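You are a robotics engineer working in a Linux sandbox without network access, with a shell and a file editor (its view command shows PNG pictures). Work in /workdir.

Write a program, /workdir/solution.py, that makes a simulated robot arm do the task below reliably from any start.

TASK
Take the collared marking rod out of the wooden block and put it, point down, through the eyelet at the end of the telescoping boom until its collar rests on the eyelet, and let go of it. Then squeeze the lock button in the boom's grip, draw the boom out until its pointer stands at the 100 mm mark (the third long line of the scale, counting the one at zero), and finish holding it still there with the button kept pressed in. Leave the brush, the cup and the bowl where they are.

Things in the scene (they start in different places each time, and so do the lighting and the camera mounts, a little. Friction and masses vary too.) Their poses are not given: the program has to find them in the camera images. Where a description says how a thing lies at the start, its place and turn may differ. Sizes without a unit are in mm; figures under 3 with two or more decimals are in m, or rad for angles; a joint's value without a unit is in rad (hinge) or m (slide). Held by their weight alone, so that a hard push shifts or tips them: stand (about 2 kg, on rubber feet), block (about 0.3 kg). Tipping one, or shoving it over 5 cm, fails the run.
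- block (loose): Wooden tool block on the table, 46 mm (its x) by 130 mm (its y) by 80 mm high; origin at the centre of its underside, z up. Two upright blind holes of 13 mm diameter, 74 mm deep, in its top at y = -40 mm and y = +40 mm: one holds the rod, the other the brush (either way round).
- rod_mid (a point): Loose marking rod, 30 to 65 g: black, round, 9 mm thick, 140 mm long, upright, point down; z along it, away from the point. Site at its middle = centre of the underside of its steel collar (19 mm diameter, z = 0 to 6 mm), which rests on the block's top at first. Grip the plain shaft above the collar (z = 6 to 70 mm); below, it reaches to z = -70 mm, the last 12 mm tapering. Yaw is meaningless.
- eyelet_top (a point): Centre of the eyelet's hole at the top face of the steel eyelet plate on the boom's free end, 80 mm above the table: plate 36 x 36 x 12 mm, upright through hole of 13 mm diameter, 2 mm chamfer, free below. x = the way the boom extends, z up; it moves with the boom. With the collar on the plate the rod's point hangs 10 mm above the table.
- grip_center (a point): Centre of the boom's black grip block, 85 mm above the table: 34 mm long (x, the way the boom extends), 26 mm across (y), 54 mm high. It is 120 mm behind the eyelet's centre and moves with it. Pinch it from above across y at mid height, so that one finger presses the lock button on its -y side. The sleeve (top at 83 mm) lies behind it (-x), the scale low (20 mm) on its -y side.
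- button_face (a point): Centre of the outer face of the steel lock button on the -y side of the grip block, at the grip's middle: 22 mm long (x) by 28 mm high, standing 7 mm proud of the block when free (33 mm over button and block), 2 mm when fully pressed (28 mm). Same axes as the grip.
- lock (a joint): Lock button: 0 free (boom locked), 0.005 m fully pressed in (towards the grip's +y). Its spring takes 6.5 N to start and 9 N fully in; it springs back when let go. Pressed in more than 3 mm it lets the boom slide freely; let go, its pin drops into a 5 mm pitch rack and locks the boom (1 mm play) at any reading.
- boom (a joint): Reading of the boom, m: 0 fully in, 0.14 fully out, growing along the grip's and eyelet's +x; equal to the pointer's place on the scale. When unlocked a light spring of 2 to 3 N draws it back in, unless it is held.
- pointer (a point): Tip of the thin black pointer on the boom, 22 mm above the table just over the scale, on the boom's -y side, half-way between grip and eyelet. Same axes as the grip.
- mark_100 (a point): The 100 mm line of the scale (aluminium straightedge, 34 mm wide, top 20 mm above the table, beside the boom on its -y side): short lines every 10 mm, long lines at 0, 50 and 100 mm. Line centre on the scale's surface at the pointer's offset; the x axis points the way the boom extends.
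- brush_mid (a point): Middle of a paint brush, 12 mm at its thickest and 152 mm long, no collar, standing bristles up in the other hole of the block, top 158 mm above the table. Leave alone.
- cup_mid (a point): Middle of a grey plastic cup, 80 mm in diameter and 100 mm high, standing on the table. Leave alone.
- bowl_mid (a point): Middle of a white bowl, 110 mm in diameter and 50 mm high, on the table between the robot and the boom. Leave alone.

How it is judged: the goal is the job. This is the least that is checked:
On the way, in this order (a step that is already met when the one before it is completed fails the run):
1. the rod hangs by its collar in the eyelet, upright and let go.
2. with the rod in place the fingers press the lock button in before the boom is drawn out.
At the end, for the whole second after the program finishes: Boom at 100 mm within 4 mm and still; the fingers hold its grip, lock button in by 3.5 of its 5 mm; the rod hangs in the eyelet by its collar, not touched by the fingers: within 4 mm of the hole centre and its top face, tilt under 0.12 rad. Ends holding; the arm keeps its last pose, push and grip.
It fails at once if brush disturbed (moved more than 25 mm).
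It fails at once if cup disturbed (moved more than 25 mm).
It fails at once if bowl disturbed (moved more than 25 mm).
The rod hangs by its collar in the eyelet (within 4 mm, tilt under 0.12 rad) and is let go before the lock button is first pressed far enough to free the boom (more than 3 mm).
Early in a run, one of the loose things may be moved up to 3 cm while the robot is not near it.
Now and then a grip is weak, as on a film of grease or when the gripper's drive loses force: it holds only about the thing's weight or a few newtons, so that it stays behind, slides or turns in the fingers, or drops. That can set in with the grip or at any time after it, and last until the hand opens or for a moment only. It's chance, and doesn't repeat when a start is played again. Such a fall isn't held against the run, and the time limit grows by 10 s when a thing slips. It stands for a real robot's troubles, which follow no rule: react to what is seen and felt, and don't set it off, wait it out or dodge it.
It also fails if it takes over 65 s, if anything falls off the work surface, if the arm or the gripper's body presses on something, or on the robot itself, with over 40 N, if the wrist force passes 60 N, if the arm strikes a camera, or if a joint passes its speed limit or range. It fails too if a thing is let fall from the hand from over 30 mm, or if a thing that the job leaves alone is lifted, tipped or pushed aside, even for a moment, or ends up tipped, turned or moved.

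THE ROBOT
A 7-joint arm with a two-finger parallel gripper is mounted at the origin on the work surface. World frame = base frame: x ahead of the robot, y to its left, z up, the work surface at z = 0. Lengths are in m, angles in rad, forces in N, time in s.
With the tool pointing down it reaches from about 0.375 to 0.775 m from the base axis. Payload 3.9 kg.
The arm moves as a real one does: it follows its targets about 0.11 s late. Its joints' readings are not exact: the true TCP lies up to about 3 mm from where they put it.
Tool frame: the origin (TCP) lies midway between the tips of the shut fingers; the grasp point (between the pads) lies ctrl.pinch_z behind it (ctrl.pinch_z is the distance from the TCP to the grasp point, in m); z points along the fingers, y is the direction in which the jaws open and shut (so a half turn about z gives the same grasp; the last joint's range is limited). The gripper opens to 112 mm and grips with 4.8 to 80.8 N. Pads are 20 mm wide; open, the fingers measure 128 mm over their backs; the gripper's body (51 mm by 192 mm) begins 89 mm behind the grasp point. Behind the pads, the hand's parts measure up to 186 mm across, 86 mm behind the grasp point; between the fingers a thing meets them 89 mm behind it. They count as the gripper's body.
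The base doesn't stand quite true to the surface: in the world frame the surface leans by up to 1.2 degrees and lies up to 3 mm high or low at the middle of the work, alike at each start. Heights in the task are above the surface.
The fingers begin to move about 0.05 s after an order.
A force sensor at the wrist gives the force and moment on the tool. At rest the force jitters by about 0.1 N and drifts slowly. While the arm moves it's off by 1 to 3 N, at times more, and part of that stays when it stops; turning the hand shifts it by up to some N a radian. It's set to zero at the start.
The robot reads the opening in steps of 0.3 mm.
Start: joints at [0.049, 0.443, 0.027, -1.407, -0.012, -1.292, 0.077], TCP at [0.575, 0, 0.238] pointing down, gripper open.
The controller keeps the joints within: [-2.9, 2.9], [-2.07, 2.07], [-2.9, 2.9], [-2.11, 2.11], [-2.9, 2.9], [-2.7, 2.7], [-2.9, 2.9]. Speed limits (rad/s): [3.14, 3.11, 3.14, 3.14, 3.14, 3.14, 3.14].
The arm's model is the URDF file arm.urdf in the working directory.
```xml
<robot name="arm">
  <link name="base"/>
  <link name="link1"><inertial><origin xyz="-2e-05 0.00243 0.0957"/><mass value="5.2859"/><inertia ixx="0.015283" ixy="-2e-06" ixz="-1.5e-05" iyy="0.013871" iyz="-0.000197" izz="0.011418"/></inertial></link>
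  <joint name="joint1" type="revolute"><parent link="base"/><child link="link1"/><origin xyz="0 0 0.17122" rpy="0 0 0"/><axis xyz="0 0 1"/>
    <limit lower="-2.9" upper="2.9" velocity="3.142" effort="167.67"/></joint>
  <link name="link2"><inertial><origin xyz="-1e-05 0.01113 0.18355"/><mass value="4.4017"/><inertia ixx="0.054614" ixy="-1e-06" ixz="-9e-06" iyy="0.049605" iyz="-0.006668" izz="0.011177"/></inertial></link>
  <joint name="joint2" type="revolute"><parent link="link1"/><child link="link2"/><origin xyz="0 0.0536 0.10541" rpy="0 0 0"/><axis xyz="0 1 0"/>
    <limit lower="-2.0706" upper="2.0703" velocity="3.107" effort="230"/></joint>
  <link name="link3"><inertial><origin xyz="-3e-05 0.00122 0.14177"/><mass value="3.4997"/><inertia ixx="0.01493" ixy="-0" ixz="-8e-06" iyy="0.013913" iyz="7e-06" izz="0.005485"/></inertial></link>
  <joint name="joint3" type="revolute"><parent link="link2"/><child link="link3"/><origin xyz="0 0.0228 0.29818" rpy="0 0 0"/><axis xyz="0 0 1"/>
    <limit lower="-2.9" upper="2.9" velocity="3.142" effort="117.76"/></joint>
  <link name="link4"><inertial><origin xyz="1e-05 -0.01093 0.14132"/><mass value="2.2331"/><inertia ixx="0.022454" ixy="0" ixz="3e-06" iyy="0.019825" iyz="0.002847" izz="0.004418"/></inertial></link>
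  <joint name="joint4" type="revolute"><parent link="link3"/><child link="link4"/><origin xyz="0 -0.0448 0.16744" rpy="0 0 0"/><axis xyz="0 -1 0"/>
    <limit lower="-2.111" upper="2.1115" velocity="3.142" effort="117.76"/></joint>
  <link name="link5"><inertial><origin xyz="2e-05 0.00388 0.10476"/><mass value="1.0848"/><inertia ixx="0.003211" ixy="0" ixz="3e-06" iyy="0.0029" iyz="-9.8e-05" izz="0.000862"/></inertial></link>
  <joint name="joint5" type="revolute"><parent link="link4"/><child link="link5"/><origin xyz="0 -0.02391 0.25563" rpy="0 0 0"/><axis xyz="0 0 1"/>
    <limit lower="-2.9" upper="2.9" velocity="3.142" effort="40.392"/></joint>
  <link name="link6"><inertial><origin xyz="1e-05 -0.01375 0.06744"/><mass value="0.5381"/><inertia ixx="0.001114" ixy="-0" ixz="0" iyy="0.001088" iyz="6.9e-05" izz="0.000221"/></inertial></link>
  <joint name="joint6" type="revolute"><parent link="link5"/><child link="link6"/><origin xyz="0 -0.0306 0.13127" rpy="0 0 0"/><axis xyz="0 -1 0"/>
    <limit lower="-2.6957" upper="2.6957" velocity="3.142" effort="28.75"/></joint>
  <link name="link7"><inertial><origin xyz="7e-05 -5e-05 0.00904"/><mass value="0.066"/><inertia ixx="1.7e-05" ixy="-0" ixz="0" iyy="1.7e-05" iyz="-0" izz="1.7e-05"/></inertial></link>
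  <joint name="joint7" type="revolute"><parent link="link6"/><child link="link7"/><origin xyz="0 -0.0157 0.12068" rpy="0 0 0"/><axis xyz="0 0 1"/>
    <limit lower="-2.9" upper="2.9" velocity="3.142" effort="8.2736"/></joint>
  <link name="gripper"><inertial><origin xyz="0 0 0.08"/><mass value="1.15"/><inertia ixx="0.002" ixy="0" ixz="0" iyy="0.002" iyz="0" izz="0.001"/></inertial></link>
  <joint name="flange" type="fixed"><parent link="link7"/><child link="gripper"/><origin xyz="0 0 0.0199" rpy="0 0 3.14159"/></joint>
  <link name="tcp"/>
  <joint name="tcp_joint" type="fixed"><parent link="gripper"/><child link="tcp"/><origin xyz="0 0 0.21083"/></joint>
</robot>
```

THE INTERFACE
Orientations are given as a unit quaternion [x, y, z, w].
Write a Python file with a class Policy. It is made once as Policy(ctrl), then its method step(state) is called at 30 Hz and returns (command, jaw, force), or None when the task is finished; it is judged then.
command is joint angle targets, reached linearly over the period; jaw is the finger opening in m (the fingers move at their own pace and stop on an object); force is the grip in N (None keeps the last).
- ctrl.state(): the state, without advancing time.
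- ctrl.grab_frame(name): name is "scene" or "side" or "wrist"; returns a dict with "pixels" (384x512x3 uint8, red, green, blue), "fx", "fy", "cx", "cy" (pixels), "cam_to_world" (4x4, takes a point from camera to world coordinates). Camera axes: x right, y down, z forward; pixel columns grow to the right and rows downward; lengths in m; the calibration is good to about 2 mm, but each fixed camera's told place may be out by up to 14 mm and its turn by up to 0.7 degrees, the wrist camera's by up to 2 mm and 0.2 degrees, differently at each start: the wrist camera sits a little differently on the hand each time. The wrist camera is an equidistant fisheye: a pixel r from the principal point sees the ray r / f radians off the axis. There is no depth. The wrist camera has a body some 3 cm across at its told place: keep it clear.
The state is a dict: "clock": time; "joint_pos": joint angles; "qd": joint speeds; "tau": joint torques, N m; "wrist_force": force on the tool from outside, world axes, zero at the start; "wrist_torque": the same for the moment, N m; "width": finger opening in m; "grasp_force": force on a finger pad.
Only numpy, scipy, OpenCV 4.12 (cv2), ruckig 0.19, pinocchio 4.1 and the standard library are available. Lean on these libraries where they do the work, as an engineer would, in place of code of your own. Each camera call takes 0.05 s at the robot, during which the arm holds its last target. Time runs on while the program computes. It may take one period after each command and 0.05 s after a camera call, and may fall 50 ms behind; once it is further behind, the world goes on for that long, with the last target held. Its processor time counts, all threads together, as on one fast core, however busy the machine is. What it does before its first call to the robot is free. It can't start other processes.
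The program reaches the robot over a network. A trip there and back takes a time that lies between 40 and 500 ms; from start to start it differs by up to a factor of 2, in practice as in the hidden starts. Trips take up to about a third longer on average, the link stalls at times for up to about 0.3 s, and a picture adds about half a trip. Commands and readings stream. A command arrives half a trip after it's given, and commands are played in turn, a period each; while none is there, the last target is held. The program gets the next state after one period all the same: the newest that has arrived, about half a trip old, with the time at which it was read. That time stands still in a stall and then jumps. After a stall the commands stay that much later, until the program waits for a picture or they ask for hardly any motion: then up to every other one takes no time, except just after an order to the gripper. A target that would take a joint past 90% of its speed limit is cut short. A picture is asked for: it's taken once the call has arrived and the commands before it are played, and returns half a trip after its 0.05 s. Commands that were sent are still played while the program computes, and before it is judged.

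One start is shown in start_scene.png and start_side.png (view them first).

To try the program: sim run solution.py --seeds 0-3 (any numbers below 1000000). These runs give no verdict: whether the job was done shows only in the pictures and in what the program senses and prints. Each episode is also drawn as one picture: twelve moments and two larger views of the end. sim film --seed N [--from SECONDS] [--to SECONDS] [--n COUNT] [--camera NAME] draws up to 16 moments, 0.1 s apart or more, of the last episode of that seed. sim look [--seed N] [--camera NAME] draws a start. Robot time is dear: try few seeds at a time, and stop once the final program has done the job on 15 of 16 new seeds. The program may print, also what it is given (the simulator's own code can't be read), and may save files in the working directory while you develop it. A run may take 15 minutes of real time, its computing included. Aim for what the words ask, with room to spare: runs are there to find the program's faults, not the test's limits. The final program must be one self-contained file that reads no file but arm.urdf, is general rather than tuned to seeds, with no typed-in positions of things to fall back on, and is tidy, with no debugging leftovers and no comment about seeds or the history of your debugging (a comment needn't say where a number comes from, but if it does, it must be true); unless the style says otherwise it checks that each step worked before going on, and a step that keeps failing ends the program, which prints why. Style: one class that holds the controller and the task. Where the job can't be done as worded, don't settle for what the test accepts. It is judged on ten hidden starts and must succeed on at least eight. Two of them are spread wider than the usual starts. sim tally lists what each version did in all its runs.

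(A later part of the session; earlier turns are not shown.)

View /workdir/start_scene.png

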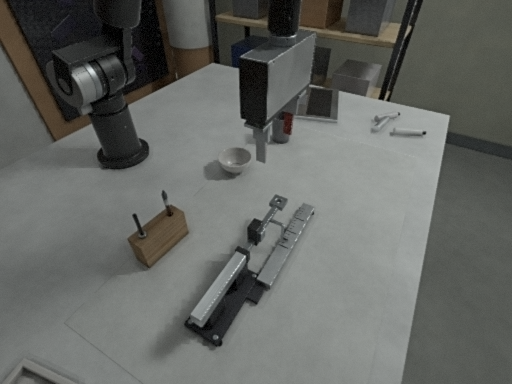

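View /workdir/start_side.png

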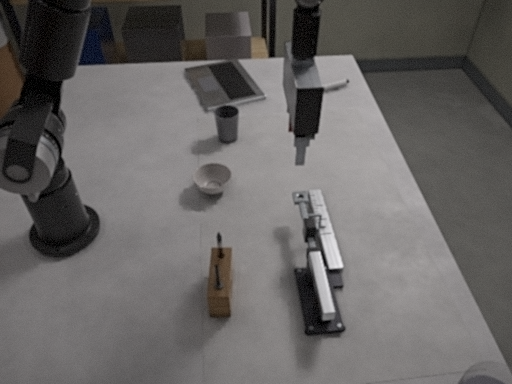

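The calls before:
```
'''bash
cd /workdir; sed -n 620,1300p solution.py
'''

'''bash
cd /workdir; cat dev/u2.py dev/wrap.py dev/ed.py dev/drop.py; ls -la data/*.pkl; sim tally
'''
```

```text
            before, joints = joints, self.solve(pin.SE3(pin.exp3(share * spin) @ start.rotation,
                                                        start.translation + share * shift), joints)
            if joints is None or np.abs(joints - before).max() > 0.7:
                return None
        return joints

    def swing(self, joints):
        """Move in joint space."""
        start, way = self.joints, np.abs(joints - self.joints).max() + 1e-4
        for share in self.progress(1.6 / way, 3.0 / way):
            self.joints = start + share * (joints - start)
            self.target = self.forward(self.joints)
            yield

    def make_room(self, position):
        """Turn the elbow aside, with the hand staying put, until a position near the base is in easy reach."""
        joints, goal = self.joints, pin.SE3(self.target.rotation, position)
        for _ in range(12):
            there = self.joints_for(goal, joints)
            if there is not None and there[3] > self.model.lowerPositionLimit[3] + 0.06:
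                if joints is not self.joints:
                    yield from self.swing(joints)
                return
            joints = self.solve(self.target, joints - 0.1 * np.eye(7)[2])
            if joints is None:
                return

    def move(self, position, rot=None, speed=0.3, acceleration=0.9, limit=20.0, soft=(), zero=None, only_while=None):
        """Move the hand, giving way along the soft axes. Stops and returns False when it is
        pushed back with more than the limit, or when only_while() no longer holds."""
        zero = self.felt() if zero is None else zero
        way, drift = unit(position - self.target.translation + 1e-9), np.zeros(3)
        for goal in self.path(self.target, position, rot, speed, acceleration):
            push = self.felt() - zero
            if -push @ way > limit or np.linalg.norm(push) > HARD_PUSH:
                for back in self.path(self.target, self.hand().translation, None, 0.3, 3.0):
                    yield from self.command(back)
                return False
            if only_while and not only_while():
                return False
            drift += self.give_way(zero, soft)
            yield from self.command(pin.SE3(goal.rotation, goal.translation + drift))
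        return True

    def travel(self, position, rot=None, **options):
        """Move through what should be free space."""
        if not (yield from self.move(position, rot, zero=np.zeros(3), **options)):
            raise Failure("the hand ran into something")

    def rise(self, height):
        """Go straight up to a height over the table, unless the hand is there already."""
        lack = self.table() + height - self.target.translation[2]
        if lack > MM:
            yield from self.travel(self.target.translation + lack * Z)

    def table(self):
        return 0.0 if self.stand is None else self.stand[2]

    def wait(self, seconds):
        for _ in range(round(seconds / DT)):
            yield

    def settle(self):
        """Wait until the arm has caught up with its target."""
        for _ in range(round(1.0 / DT)):
            lag = np.linalg.norm(self.hand().translation - self.target.translation)
            if lag < 2 * MM and np.abs(self.state["qd"]).max() < 0.02:
                return
            yield

    def set_jaw(self, opening):
        """Order an opening and wait until the fingers have reached it or closed on something."""
        self.jaw, widths = opening, []
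        while abs(self.state["width"] - opening) > MM and len(widths) < 1.5 / DT:
            widths.append(self.state["width"])
            pressing = opening < widths[-1] and self.state["grasp_force"] > 1
            if pressing and len(widths) > 0.4 / DT and np.ptp(widths[-4:]) < 0.4 * MM:
                return
            yield

    # ------------------------------------------------------------------ seeing

    def picture(self, name="wrist"):
        frame = self.ctrl.grab_frame(name)
        camera = pin.SE3(np.array(frame["cam_to_world"], float))
        view = {"rgb": np.asarray(frame["pixels"], np.float32), "fisheye": name == "wrist", "camera": camera,
                "focal": np.array([frame["fx"], frame["fy"]]), "centre": np.array([frame["cx"], frame["cy"]])}
        if name == "wrist":
            if self.mount is None:
                self.mount = self.hand().actInv(camera)
            hand = camera * self.mount.inverse()
            camera = pin.SE3(camera.rotation, camera.translation + hand.rotation @ self.mount_error)
            view.update(hand=hand, camera=camera, width=self.state["width"])
        return view

    def look(self):
        yield from self.settle()
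        return self.picture()

    def look_from(self, point, height, rot):
        """Take a wrist picture from straight over a point, with the fingertips at a height."""
        position = point[:2] - (rot @ self.mount.translation)[:2]
        distance = np.linalg.norm(position)
        yield from self.rise(min(height, CLEAR))
        yield from self.travel(np.r_[position * np.clip(distance, *REACH) / distance, self.table() + height], rot)
        return (yield from self.look())

    def calibrate(self):
        """Correct the wrist camera's place by where it sees the open pads."""
        view = from_hand(self.picture())
        green = view["rgb"][..., 1] / np.median(view["rgb"][..., 1])
        pads, quality = fit(view, green, lambda *_: pad_model(view["width"]), np.zeros(7),
                            MM * np.array([3, 3, 0.3, 0, 0, 0, 0]), (7, 4, 2), past_hand=False)
        if quality[0] > 0.6:
            self.mount_error -= pads[:3]

    def over_boom(self):
        """Hand orientation with the jaws across the boom and the camera towards the eyelet."""
        return turn(self.stand[5])

    def stand_guesses(self, view):
        if self.stand is not None:
            yield self.stand
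            centre = place(self.stand, SCALE.mean(0) * [1, 1, 0])
            yield search_scale(view, centre, 0.2, self.stand[5] + np.arange(-0.3, 0.31, 0.03))
        yield search_scale(view, eye_of(view) * [1, 1, 0], 0.4, np.arange(-np.pi, np.pi, 0.05))

    def see_stand(self, view, holding=False):
        """Update the stand's pose and the boom's reading. Returns whether that worked."""
        image = brightness(view)
        for guess in self.stand_guesses(view):
            pose, quality = fit(view, image, scale_model, guess, [0.01, 0.01, 0.004, 0, 0, 0.05, 0], (4, 2))
            if quality[LINES] < 0.6:
                continue
            expected = [] if self.stand is None else [self.stand[6]]
            if holding:
                expected = [local(pose, view["hand"].translation)[0] - GRIP_CENTRE[0]]
            fits = []
            for reading in (*expected, *search_readings(view, pose)):
                if all(abs(reading - other[6]) > 1.5 * MM for _, other, _ in fits):
                    found, quality = fit(view, image, stand_model, np.r_[pose[:3], 0, 0, pose[5], reading],
                                         [0.005, 0.005, 0.004, 0.004, 0.004, 0.02, 0.003], (3, 2, 2))
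                    likely = any(abs(found[6] - reading) < 4 * MM for reading in expected)
                    score = reading_scores(view, [found])[0] + 0.5 * quality[GRIP_TOP:].sum() + 0.3 * likely
                    fits.append((score, found, quality))
            _, pose, quality = max(fits, key=lambda entry: entry[0])
            if quality[LINES] > 0.65 and quality[GRIP_TOP:].sum() > 1.1:
                self.stand = pose
                return True
        return False

    def find_stand(self):
        """Find the stand from where the hand starts, or else by looking around."""
        if self.see_stand(self.picture()):
            return
        for bearing in (0, -0.5, 0.5):
            view = yield from self.look_from(turn(bearing) @ X * np.mean(REACH), 0.28, turn(bearing))
            if self.see_stand(view):
                return
        raise Failure("the boom and its scale are nowhere to be seen")

    def measure_stand(self, point, height):
        """Measure the stand from over a point of the boom, with the fingertips at a height.
        Returns the picture."""
        for _ in range(ATTEMPTS):
            spot = place(self.stand, point, True)
            view = yield from self.look_from(spot, height, self.over_boom())
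            if not self.see_stand(view):
                point = point + MM * np.array([8, 8, 0])
            elif np.linalg.norm(place(self.stand, point, True) - spot) < 15 * MM:
                return view
        raise Failure("the boom and its scale cannot be made out")

    def see_block(self, view):
        """Update the block's pose. Returns whether that worked."""
        guesses = [np.r_[centre[:2], self.table(), 0, 0, yaw, 0] for centre, _, yaw in wood_patches(view, BLOCK[1, 2])]
        for guess in guesses if self.block is None else [self.block] + guesses:
            pose, quality = fit(view, warmth(view), block_model, np.r_[guess[:2], self.table(), 0, 0, guess[5:]],
                                [0.01, 0.01, 0, 0, 0, 0.1, 0], (10, 5, 4))
            if quality[0] > 0.6:
                self.block = pose
                return True
        return False

    def block_guesses(self):
        if self.block is not None:
            yield self.block[:3]
        for name in ("side", "scene"):
            patches = wood_patches(self.picture(name), BLOCK[1, 2] / 2)
            size = np.linalg.norm(np.ptp(BLOCK, axis=0))
            yield from (centre for centre, _, _ in sorted(patches, key=lambda patch: abs(patch[1] - size)))

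    def find_block(self):
        """Bring the wrist camera over the block. Returns its picture."""
        for centre in self.block_guesses():
            view = yield from self.look_from(centre, CLEAR, self.over_boom())
            seen = self.see_block(view)
            nearby = [self.block[:3]] if seen else [patch[0] for patch in wood_patches(view, BLOCK[1, 2])]
            better = min(nearby, key=lambda point: np.linalg.norm((point - centre)[:2]), default=None)
            if better is not None and (not seen or np.linalg.norm((better - centre)[:2]) > 25 * MM):
                view = yield from self.look_from(better, CLEAR, self.over_boom())
                seen = self.see_block(view)
            if seen:
                return view
        raise Failure("the wooden block is nowhere to be seen")

    def has_rod(self):
        return abs(self.state["width"] - 2 * ROD_RADIUS) < 3 * MM

    def grips_firmly(self):
        return self.state["grasp_force"] > self.force / 2

    def leaning(self):
        """Whether the rod was last gripped aslant, as it is when taken from the table."""
        return self.held is not None and rotation(self.held)[2, 2] < np.cos(0.6)

    def see_slide(self, view):
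        """Update how far the rod has slid in the fingers. Returns the change. A leaning hand
        hides too much of the rod for this."""
        if self.leaning():
            return 0.0
        before, axis = self.held, rotation(self.held)[:, 2]
        hold = -before[:3] @ axis
        self.held = search_held_rod(view, before, np.arange(COLLAR_HEIGHT, ROD_HALF - 3 * MM, MM) - hold)
        return (before - self.held)[:3] @ axis

    def see_swing(self, view):
        """Update how far the rod has turned in the fingers; its point must be in plain view."""
        self.held = search_held_rod(view, self.held, np.arange(-8, 9, 2) * MM, np.arange(-0.24, 0.25, 0.015))

    def rod_in_eyelet(self, view):
        seat = rod_pose(place(self.stand, EYELET, True), rotation(self.stand)[:, 2])
        image = brightness(view)
        rod, quality = fit(view, image, seated_rod_model, seat, [1.5 * MM, 1.5 * MM, 0, 0.015, 0.015, 0, 0], (5, 3, 2))
        shaft = sample(image, project(view, place(rod, np.outer(np.linspace(0.3, 1, 8), ROD_HALF * Z)))[None])[0]
        return quality[CAP] > 0.5 and shaft[-1] < 0.6 and shaft.mean() < 0.7

    # ------------------------------------------------------------------ the rod

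    def find_rod_in_block(self):
        """Bring the open fingers over the rod. Returns its pose and the brush's hole, or None
        if the rod is not in the block."""
        for _ in range(ATTEMPTS):
            view = yield from self.find_block()
            shares = [collar_share(view, self.block, hole) for hole in HOLES]
            if max(shares) < 0.5:
                return None
            hole, brush = place(self.block, HOLES[np.argsort(shares)[::-1]])
            yield from self.make_room(hole + (ROD_HOLD - 5 * MM) * Z)
            yield from self.travel(np.r_[hole[:2], self.table() + BRUSH_TOP + 17 * MM])
            view = yield from self.look()
            if self.see_block(view):
                now = min(place(self.block, HOLES), key=lambda point: np.linalg.norm(point - hole))
                rod, quality = fit(view, warmth(view), collar_model, rod_pose(now, rotation(self.block)[:, 2]),
                                   MM * np.array([1.5, 1.5, 0, 0, 0, 0, 0]), (3, 3))
                if quality[0] > 0.4 and np.linalg.norm((now - hole)[:2]) < 8 * MM:
                    return rod, brush
        raise Failure("the rod's collar cannot be made out on the block")

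    def grip_rod(self, rod):
        """Close the fingers on the rod. Returns whether they have it."""
        yield from self.settle()
        self.force = ROD_FORCE
        yield from self.set_jaw(0.0)
        self.held = carried(self.hand().inverse(), rod) * [1, 0, 1, 0, 1, 0, 0]
        if not self.has_rod():
            self.say("the fingers missed the rod")
            return False
        self.see_slide(self.picture())
        return True

    def take_from_block(self, rod, brush):
        """Lift the rod out and carry it past the brush to the eyelet. Returns the hand's
        orientation for putting it in, or None if the rod did not get there."""
        if not (yield from self.move(place(rod, ROD_HOLD * Z), speed=0.12, limit=8)):
            self.say("the fingers met something on their way down to the rod")
            return None
        if not (yield from self.grip_rod(rod)):
            return None
        start, up, lift = self.target.translation.copy(), rotation(rod)[:, 2], 0.55 * ROD_HALF
        yield from self.move(start + lift * up, speed=0.1, acceleration=0.4, only_while=self.has_rod)
        slide = self.see_slide((yield from self.look()))
        if not self.has_rod() or slide > 5 * MM or not self.grips_firmly():
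            self.say(f"the grip on the rod is weak (it slid {slide / MM:.0f} mm); setting it back")
            if self.has_rod():
                yield from self.move(self.target.translation - max(lift - slide - 4 * MM, 0) * up, speed=0.06, limit=5)
                yield from self.settle()
            return None
        lifted = start + (CARRY + ROD_HALF - HOLES[0, 2]) * up
        goal = np.r_[place(self.stand, EYELET + MM * np.array([-45, 45, 0]), True)[:2], lifted[2]]
< truncated lines 291-334 >
...in the eyelet, nor in sight on the table")

    def touches(self, points, vessels):
        """Whether any of the points comes close to a located thing or a vessel."""
        points = points[points[:, 2] < self.table() + BRUSH_TOP + 10 * MM]
        return (any(inside(box, local(pose, points, sliding), 4 * MM).any() for pose, sliding, box in self.things())
                or any(np.any((np.linalg.norm(points[:, :2] - centre, axis=1) < radius + 8 * MM)
                              & (points[:, 2] < self.table() + top + 8 * MM)) for centre, radius, top in vessels))

    def joints_over(self, rot, stops, outline, vessels):
        """The joint angles high over the first stop, if the outline of the hand can come down
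        from there and pass through the stops freely. Otherwise None."""
        stops = [np.r_[stops[0][:2], self.table() + HIGH], *stops]
        for start, end in reversed(list(itertools.pairwise(stops))):
            for position in np.linspace(end, start, int(np.linalg.norm(end - start) / (25 * MM)) + 2):
                if self.touches(outline @ rot.T + position, vessels):
                    return None
        route = [self.home]
        for stop in stops:
            route.append(self.joints_for(pin.SE3(rot, stop), route[-1]))
            if route[-1] is None or not 0.2 < -route[-1][5] < 2.35:      # wrist neither straight nor folded up
                return None
        return route[1]

    def plan_pick(self, rod, vessels):
        """A leaning grasp of the lying rod from which the arm can also stand it in the eyelet.
        Returns the stops on the way down to it, and the joint angles high over them and over the eyelet."""
        camera = self.mount.translation + 20 * MM * np.array([[-1], [1]])
        fingers = np.vstack([box_points(box, 6 * MM) for box in hand_boxes(OPEN_ON_TABLE)[1:]])
        outline = np.vstack([fingers] + [box_points(box, 15 * MM) for box in (*HAND_BULK, camera)])
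        axis = rotation(rod)[:, 2]
        side = np.cross(axis, Z)
        length = place(rod, np.outer(np.linspace(-ROD_HALF, ROD_HALF, 15), Z))
        for roll, lean, along, flip in itertools.product((0, 0.2, -0.2), (0.6, 0.45, 0.3, 0.75, 0.15),
                                                         (26 * MM, 45 * MM), (0, np.pi)):
            rot = np.c_[-axis, side, Z] @ pin.exp3(roll * X) @ pin.exp3(-lean * Y) @ turn(flip)
            sink = COLLAR_RADIUS - MM + (fingers @ rot[2]).min()
            tips = rod[:3] + along * axis - sink * pin.exp3(-roll * axis) @ Z
            loaded = np.vstack([outline, (length - tips) @ rot])
            if self.touches(outline @ rot.T + tips, vessels):
                continue
            for shift in 50 * MM * np.array([0 * X, -axis, axis, side, -side]):     # out from under the boom
                stops = [tips + 25 * MM * Z + shift, tips + 25 * MM * Z]
                over_rod = self.joints_over(rot, stops, loaded, vessels)
                if over_rod is not None:
                    break
            else:
                continue
            self.held = carried(pin.SE3(rot, tips).inverse(), rod)
            upright, options = self.hand_at_seat(rot)[1], []
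            for yaw in np.radians(np.arange(0, 360, 30)):
                seat, seat_rot = self.hand_at_seat(turn(yaw) @ upright)
                joints = self.joints_over(seat_rot, [seat, seat + BACK_OFF * seat_rot[:, 2]], outline, vessels)
                if joints is not None and all(self.forward(between).translation[2] > self.table() + HIGH - 45 * MM
                                              for between in np.linspace(over_rod, joints, 10)):
                    options.append(joints)
            if options:
                effort = np.abs(np.array(options) - over_rod).max(1) + np.abs(np.array(options) - self.home).max(1)
                return stops + [tips], over_rod, options[np.argmin(effort)]
        raise Failure("the rod lies where the hand cannot take it without touching something")

    def take_from_table(self):
        """Pick the fallen rod up and stand it upright over the eyelet. Returns the hand's
        orientation for putting it in, or None if the rod did not get there."""
        rod, vessels = yield from self.find_rod_on_table()
        self.say("the rod lies on the table")
        (aside, above, tips), over_rod, over_eyelet = self.plan_pick(rod, vessels)
        self.jaw = OPEN_ON_TABLE
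        yield from self.rise(HIGH)
        yield from self.swing(over_rod)
        for stop, speed in ((aside, 0.25), (above, 0.1), (tips + 6 * MM * Z, 0.05)):
            yield from self.travel(stop, speed=speed, limit=12)
        yield from self.move(tips - 4 * MM * Z, speed=0.01, limit=3)        # until a fingertip meets the table
        if not (yield from self.grip_rod(rod)):
            return None
        for stop in (above, aside):
            if not (yield from self.move(stop, speed=0.06, only_while=self.grips_firmly)):
                self.say("the grip on the rod is weak; laying it down")
                yield from self.move(np.r_[self.target.translation[:2], tips[2] + 6 * MM], speed=0.04, limit=5)
                return None
        yield from self.rise(HIGH)
        if self.has_rod():
            yield from self.swing(over_eyelet)
            yield from self.settle()
        if not self.has_rod():
            self.say("the rod has left the fingers")
            return None
        return self.target.rotation.copy()

    def hand_at_seat(self, rot):
        """Where the hand, turned as near to rot as can be, holds the rod upright in the eyelet."""
        rot = pin.Quaternion.FromTwoVectors(rot @ rotation(self.held)[:, 2], rotation(self.stand)[:, 2]).matrix() @ rot
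        return place(self.stand, EYELET, True) - rot @ self.held[:3], rot

    def lower_rod(self, height, speed, zero):
        """Lower the held rod until its collar is at a height over the eyelet, giving way sideways.
        Returns whether it got there without resistance."""
        along, across, up = rotation(self.stand).T
        drop = local(self.stand, self.target.act(self.held[:3]))[2] - EYELET[2] - height
        return (yield from self.move(self.target.translation - max(drop, 0) * up, speed=speed, limit=4,
                                     soft=(along, across), zero=zero, only_while=self.has_rod))

    def insert(self, rot):
        """Put the held rod through the eyelet until its collar rests there, or it is lost."""
        up = rotation(self.stand)[:, 2]
        for attempt in range(ATTEMPTS):
            seat, rot = self.hand_at_seat(rot)
            above = seat + (ROD_HALF + 25 * MM) * up
            yield from self.rise(above[2] - self.table())
            yield from self.move(above, rot, speed=0.2, only_while=self.has_rod)
            view = yield from self.look()
            zero = self.felt()
            self.see_slide(view)
            if (yield from self.lower_rod(ROD_HALF - 20 * MM, 0.04, zero)):
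                self.see_slide(self.picture())
                if (yield from self.lower_rod(8 * MM, 0.05, zero)):
                    yield from self.lower_rod(-8 * MM, 0.01, zero)
            view = yield from self.look()
            if not self.has_rod():
                self.say("the rod has left the fingers")
                return
            self.see_slide(view)
            if local(self.stand, view["hand"].act(self.held[:3]))[2] < EYELET[2] + 12 * MM:
                return
            self.say("the rod stopped short of its seat")
            yield from self.travel(np.r_[self.target.translation[:2], above[2] + 20 * MM], speed=0.1)
            if self.leaning():      # its slope on the table was not measured: feel to either side
                swing = pin.exp3((-1) ** attempt * (attempt + 1) * 0.07 * Y)
                self.held = carried(pin.SE3(swing, np.zeros(3)), self.held)
                continue
            yield from self.travel(self.target.translation + rotation(self.stand) @ [-25 * MM, 35 * MM, 0])
            view = yield from self.look()
            self.see_stand(view)
            self.see_slide(view)
            self.see_swing(view)
        raise Failure("the rod does not go into the eyelet")

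    def let_go(self):
        """Open the fingers, draw them back, and bring a leaning hand upright again."""
        yield from self.set_jaw(OPEN_ON_TABLE if self.leaning() else OPEN_FOR_ROD)
        if self.target.translation[2] < self.table() + BRUSH_TOP:
            yield from self.travel(self.target.act(BACK_OFF * Z), speed=0.2)
        if self.leaning():
            yield from self.rise(HIGH)
            upright = pin.SE3(self.over_boom(), place(self.stand, GRIP_CENTRE * X + HIGH * Z, True))
            joints = self.joints_for(upright, self.home)
            yield from self.swing(self.home if joints is None else joints)
        self.held = None

    def hang_rod(self):
        in_block = True
        for _ in range(ATTEMPTS):
            self.jaw = OPEN_FOR_ROD
            in_block = in_block and (yield from self.find_rod_in_block())
            rot = yield from self.take_from_block(*in_block) if in_block else self.take_from_table()
            if rot is not None:
                yield from self.insert(rot)
            yield from self.let_go()
            if self.rod_in_eyelet((yield from self.look_at_grip())):
                self.say("the rod hangs in the eyelet")
                return
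        raise Failure("the rod could not be hung in the eyelet")

    # ------------------------------------------------------------------ the boom

    def look_at_grip(self):
        self.jaw = OPEN_FOR_GRIP
        return (yield from self.measure_stand(EYELET + MM * np.array([-45, 15, 0]), 175 * MM))

    def holds_button(self):
        return abs(self.state["width"] - PRESSED_WIDTH) < 1.2 * MM

    def squeeze_grip(self):
        """Pinch the grip and press its button. Returns the force reading of the free hand,
        or None if the fingers did not get there."""
        rot = rotation(self.stand)
        along, across, up = rot.T
        travel = (FREE_WIDTH - PRESSED_WIDTH) / 2 * across
        tips = place(self.stand, np.r_[GRIP_CENTRE[0], GRIP[1, 1] - FREE_WIDTH / 2, GRIP_CENTRE[2]], True)
        tips -= self.ctrl.pinch_z * up
        # Coming in from behind takes up the joints' play in the direction of the draw.
        yield from self.travel(tips + 60 * MM * up - 12 * MM * along, rot)
        if not (yield from self.move(tips, speed=0.1, limit=8)):
            return None
        yield from self.settle()
        self.force = GRIP_FORCE
        yield from self.set_jaw(FREE_WIDTH + 4 * MM)
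        zero = self.felt()
        # The hand follows the button in, so that neither finger shoves the stand.
        for before, share in itertools.pairwise(np.linspace(-0.8, 1.4, 36)):
            self.jaw = FREE_WIDTH + share * (PRESSED_WIDTH - FREE_WIDTH)
            shift = (np.clip(share, 0, 1) - np.clip(before, 0, 1)) * travel
            yield from self.command(pin.SE3(rot, self.target.translation + shift))
        yield from self.set_jaw(PRESSED_WIDTH - 10 * MM)
        return zero

    def draw(self, distance, zero):
        """Slide the pinched grip along the boom. The stand is light and would come along if it
        were lifted, so the hand bears down on it, and slows or waits while that push is lacking.
        Returns False if the fingers slide down the grip instead."""
        along, across, up = rotation(self.stand).T
        left, speed, start = abs(distance), 0.0, self.hand().translation.copy()
        for _ in range(round((3.0 + left / DRAW_SPEED) / DT)):
            if (start - self.hand().translation) @ up > 4 * MM:
                return False
            push = self.felt() - zero
            if left < 0.05 * MM or not self.holds_button() or abs(push @ along) > 12 or np.linalg.norm(push) > HARD_PUSH:
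                break
            bearing = push @ up
            lack = np.clip(bearing, *STEADYING) - bearing
            wanted = min(DRAW_SPEED * np.clip(bearing / (0.7 * STEADYING[0]), 0, 1), np.sqrt(0.15 * left), left / DT)
            speed = min(wanted, speed + 0.1 * DT)
            left -= speed * DT
            shift = np.sign(distance) * speed * DT * along + self.give_way(zero, across) \
                - (2 if lack > 0 else 0.5) * GIVE * DT * np.clip(lack, -12, 12) * up
            yield from self.command(pin.SE3(self.target.rotation, self.target.translation + shift))
        return True

    def draw_to_mark(self, zero):
        """Draw the pinched grip along until the boom stands still at the mark. Returns whether it does."""
        origin, steady = self.stand[:2], False
        for _ in range(10):
            yield from self.wait(0.5)
            view, before = self.picture(), self.stand[6]
            seen = self.see_stand(view, holding=True)
            yield                                               # for fresh readings of the fingers
            if not seen:
                self.say("the scale cannot be read")
                return False
            slip = local(self.stand, view["hand"].act(self.ctrl.pinch_z * Z), True) - GRIP_CENTRE
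            if not self.holds_button() or not self.grips_firmly() or np.abs(slip).max() > 7 * MM:
                self.say(f"the hold on the grip is failing ({self.state['width'] / MM:.1f} mm open, "
                         f"{self.state['grasp_force']:.0f} N, {np.abs(slip).max() / MM:.1f} mm off its middle)")
                return False
            if np.linalg.norm(self.stand[:2] - origin) > 12 * MM:
                self.say("the stand is being dragged along")
                return False
            error = GOAL - self.stand[6]
            if steady and abs(error) < 1.5 * GOAL_TOLERANCE and abs(self.stand[6] - before) < GOAL_TOLERANCE:
                return True
            steady = abs(error) < GOAL_TOLERANCE
            if not steady and not (yield from self.draw(np.clip(error, -DRAW_STAGE, DRAW_STAGE), zero)):
                self.say("the fingers slide on the grip")
                return False
        return False

    def draw_boom(self):
        for _ in range(ATTEMPTS):
            zero = yield from self.squeeze_grip()
            if zero is not None and (yield from self.draw_to_mark(zero)):
                self.say(f"holding the boom at {self.stand[6] / MM:.1f} mm, {self.state['width'] / MM:.1f} mm open")
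                return
            self.say("taking a fresh hold of the grip")
            yield from self.set_jaw(OPEN_FOR_GRIP)
            if not self.rod_in_eyelet((yield from self.look_at_grip())):
                raise Failure("the rod no longer hangs in the eyelet")
        raise Failure("the boom could not be held at the mark")

    def run(self):
        self.home = self.joints = np.array(self.state["joint_pos"], float)
        self.target = self.hand()
        self.calibrate()
        yield from self.find_stand()
        yield from self.hang_rod()
        yield from self.draw_boom()
```

```text
import sys,time; sys.path.insert(0,'/workdir/dev')
from dev import *
from dev import _Base
import dev
import pickle,glob,os
def runs(): return sorted(glob.glob('/workdir/data/run_*'),key=os.path.getmtime)
def load(i):
    V,L=pickle.load(open(runs()[i] if isinstance(i,int) else i,'rb'))
    for v in V:
        v['rgb']=v['rgb'].astype('f4')
        if 'tool' in v:
            v['hand']=pin.SE3(v['tool'])*TOOL_TO_HAND; v['camera']=pin.SE3(v['rot'],v['eye'])
        elif 'eye' in v: v['camera']=pin.SE3(v['rot'],v['eye'])
        else:
            for k in ('hand','camera'):
                if k in v: v[k]=pin.SE3(v[k])
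    return V,L
def draw(v,items,K=3,crop=None):
    im=cv2.resize(v['rgb'][...,::-1].astype('u1'),None,fx=K,fy=K,interpolation=cv2.INTER_CUBIC); al=[]
    for model,pose in items:
        r=model(pose,eye_of(v)); P=place(pose,r[:,:3],r[:,10]); h=hidden_by_hand(v,P) if 'hand' in v else 0*P[:,0]
        for u,hh in zip(project(v,P),h):
            q=((u+.5)*K-.5).round().astype(int); al.append(q); cv2.circle(im,tuple(q),1,(255,0,255) if hh else (0,255,0),-1)
    if crop:
        c=(np.min(al,0)+np.max(al,0))/2; im=cv2.getRectSubPix(im,crop,tuple(map(float,c.round())))
    return im
def tile(I,n,f='/tmp/a.png'):
    I=list(I); I+= [0*I[0]]*(-len(I)%n)
    cv2.imwrite(f,np.vstack([np.hstack(I[i:i+n]) for i in range(0,len(I),n)]))
def sheet(V,f='/tmp/a.png',n=4):
    tile([cv2.putText(v['rgb'][...,::-1].astype('u1').copy(),f"{i} t={v['t']:.1f}",(5,375),0,.6,(0,255,255),1) for i,v in enumerate(V)],n,f)
def trace(L,a,b,k=2):
    for r in L[(L[:,0]>a)&(L[:,0]<b)][::k]: print(f"{r[0]:.2f}",(r[1:4]*1e3).round(1),((r[1:4]-r[4:7])*1e3).round(1),r[7:10].round(1),round(r[10]*1e3,1),round(r[11]*1e3,1),round(r[12],1))

def pol(v):
    p=_Base.__new__(_Base); p.stand=v['stand']; p.block=v['block']; p.held=v.get('held'); return p


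import pickle, time as _t
np.set_printoptions(precision=4, suppress=True, linewidth=160)
_fit = fit
VERBOSE = True
def fit(view, image, model, *a, **k):
    p, q = _fit(view, image, model, *a, **k)
    if VERBOSE and model.__name__ not in ('scale_model','stand_model','<lambda>','block_model'): print('      ', model.__name__, p, q.round(2))
    return p, q
_Base = Policy
class Policy(_Base):
    def __init__(s, ctrl):
        super().__init__(ctrl); s._v=[]; s._l=[]; s._n=f'data/run_{int(_t.time()*1000)%10**9}.pkl'; print(s._n)
    def picture(s, name='wrist'):
        v=super().picture(name); w=dict(v); w['rgb']=v['rgb'].astype('u1'); w['t']=s.state['clock']; w['name']=name
        w['stand']=s.stand; w['block']=s.block; w['held']=s.held
        for k in ('hand','camera'):
            if k in w: w[k]=v[k].homogeneous
        s._v.append(w); return v
    def see_slide(s, v):
        r=super().see_slide(v); print(f"       {s.state['clock']:.1f} slide {r*1e3:.0f}", s.held); return r
    def see_swing(s, v):
        super().see_swing(v); print('       swing', s.held)
    def see_stand(s, v, holding=False):
        r=super().see_stand(v,holding); print(f"       {s.state['clock']:.1f} stand", r, s.stand); return r
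    def step(s, st):
        try: r=super().step(st)
        except Exception:
            import traceback; print(traceback.format_exc()); r=None
        s._l.append((st['clock'],*s.hand().translation,*s.target.translation,*st['wrist_force'],st['width'],s.jaw,st['grasp_force'],*st['wrist_torque'],*s.joints,*st['joint_pos']))
        if r is None or (st['clock']>63 and len(s._l)%30==0): pickle.dump((s._v,np.array(s._l)),open(s._n,'wb'))
        return r
class E:
    def __enter__(s): s.s=open('/workdir/solution.py').read(); return s
    def __call__(s,a,b):
        assert s.s.count(a)==1,(s.s.count(a),a); s.s=s.s.replace(a,b)
    def between(s,a,b,new):
        i=s.s.index(a); j=s.s.index(b,i); s.s=s.s[:i]+new+s.s[j:]
    def __exit__(s,t,*a):
        if t is None:
            open('/workdir/solution.py','w').write(s.s); open('/workdir/dev/dev.py','w').write(s.s+open('/workdir/dev/wrap.py').read())

_Logged = Policy
class Policy(_Logged):
    _k = 0
    def plan_pick(s, rod, vessels):
        print('rod', rod, vessels); r=super().plan_pick(rod, vessels); print(np.array(r[0]), s.forward(r[1]).rotation[2], r[1], r[2]); return r
    def step(s, st):
        r = super().step(st)
        if r is not None and s._k < 10 and (s._k or (s.held is not None and s.hand().translation[2] > .2 and np.linalg.norm((s.hand().translation-place(s.stand,EYELET,True))[:2]) < .085)):
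            s._k += 1; return r[0], 0.02, r[2]
        return r
-rw-r--r-- 1 agent agent  7750189 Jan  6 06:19 data/run_2163321.pkl
-rw-r--r-- 1 agent agent 13183763 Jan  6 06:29 data/run_216872647.pkl
-rw-r--r-- 1 agent agent  6576767 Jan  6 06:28 data/run_216872648.pkl
-rw-r--r-- 1 agent agent  9586658 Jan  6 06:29 data/run_216872652.pkl
-rw-r--r-- 1 agent agent  8410596 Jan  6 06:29 data/run_216872660.pkl
-rw-r--r-- 1 agent agent  9634241 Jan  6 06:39 data/run_217479318.pkl
-rw-r--r-- 1 agent agent  9616067 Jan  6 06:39 data/run_217479449.pkl
-rw-r--r-- 1 agent agent  9631919 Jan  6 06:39 data/run_217479638.pkl
-rw-r--r-- 1 agent agent  9641120 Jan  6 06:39 data/run_217479652.pkl
-rw-r--r-- 1 agent agent  6558559 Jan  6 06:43 data/run_217808129.pkl
-rw-r--r-- 1 agent agent 15184751 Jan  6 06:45 data/run_217808140.pkl
-rw-r--r-- 1 agent agent 17546140 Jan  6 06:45 data/run_217808147.pkl
-rw-r--r-- 1 agent agent 10238041 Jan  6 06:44 data/run_217808181.pkl
-rw-r--r-- 1 agent agent 13307662 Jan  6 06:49 data/run_218058948.pkl
-rw-r--r-- 1 agent agent 17539757 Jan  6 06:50 data/run_218058981.pkl
-rw-r--r-- 1 agent agent 13931606 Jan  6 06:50 data/run_218059113.pkl
-rw-r--r-- 1 agent agent 10247385 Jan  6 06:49 data/run_218059453.pkl
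-rw-r--r-- 1 agent agent 10203313 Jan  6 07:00 data/run_218749987.pkl
-rw-r--r-- 1 agent agent  9617259 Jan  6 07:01 data/run_218843852.pkl
-rw-r--r-- 1 agent agent 12595953 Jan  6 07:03 data/run_218925375.pkl
-rw-r--r-- 1 agent agent 10225201 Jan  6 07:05 data/run_219027468.pkl
-rw-r--r-- 1 agent agent  6040439 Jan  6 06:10 data/survey_15802379_59726320.pkl
version 1, dev/survey.py: 1 runs, on seeds 0; peak wrist force 2 N, highest fall 0 mm, largest shift of a thing to be left alone 0 mm
version 2, dev/dev.py: 1 runs, on seeds 1; peak wrist force 16 N, highest fall 0 mm, largest shift of a thing to be left alone 3 mm
version 3, dev/dev.py: 4 runs, on seeds 2-5; peak wrist force 35 N, highest fall 60 mm, largest shift of a thing to be left alone 2 mm
version 4, dev/dev.py: 4 runs, on seeds 2-5; peak wrist force 20 N, highest fall 0 mm, largest shift of a thing to be left alone 2 mm
version 5, dev/devdrop.py: 4 runs, on seeds 6-9; peak wrist force 28 N, highest fall 208 mm, largest shift of a thing to be left alone 2 mm
version 6, dev/devdrop.py: 4 runs, on seeds 6-9; peak wrist force 32 N, highest fall 103 mm, largest shift of a thing to be left alone 3 mm
version 7, dev/dev.py: 4 runs, on seeds 101,115-116,129; peak wrist force 27 N, highest fall 45 mm, largest shift of a thing to be left alone 3 mm
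The program as it stands hasn't run.
```

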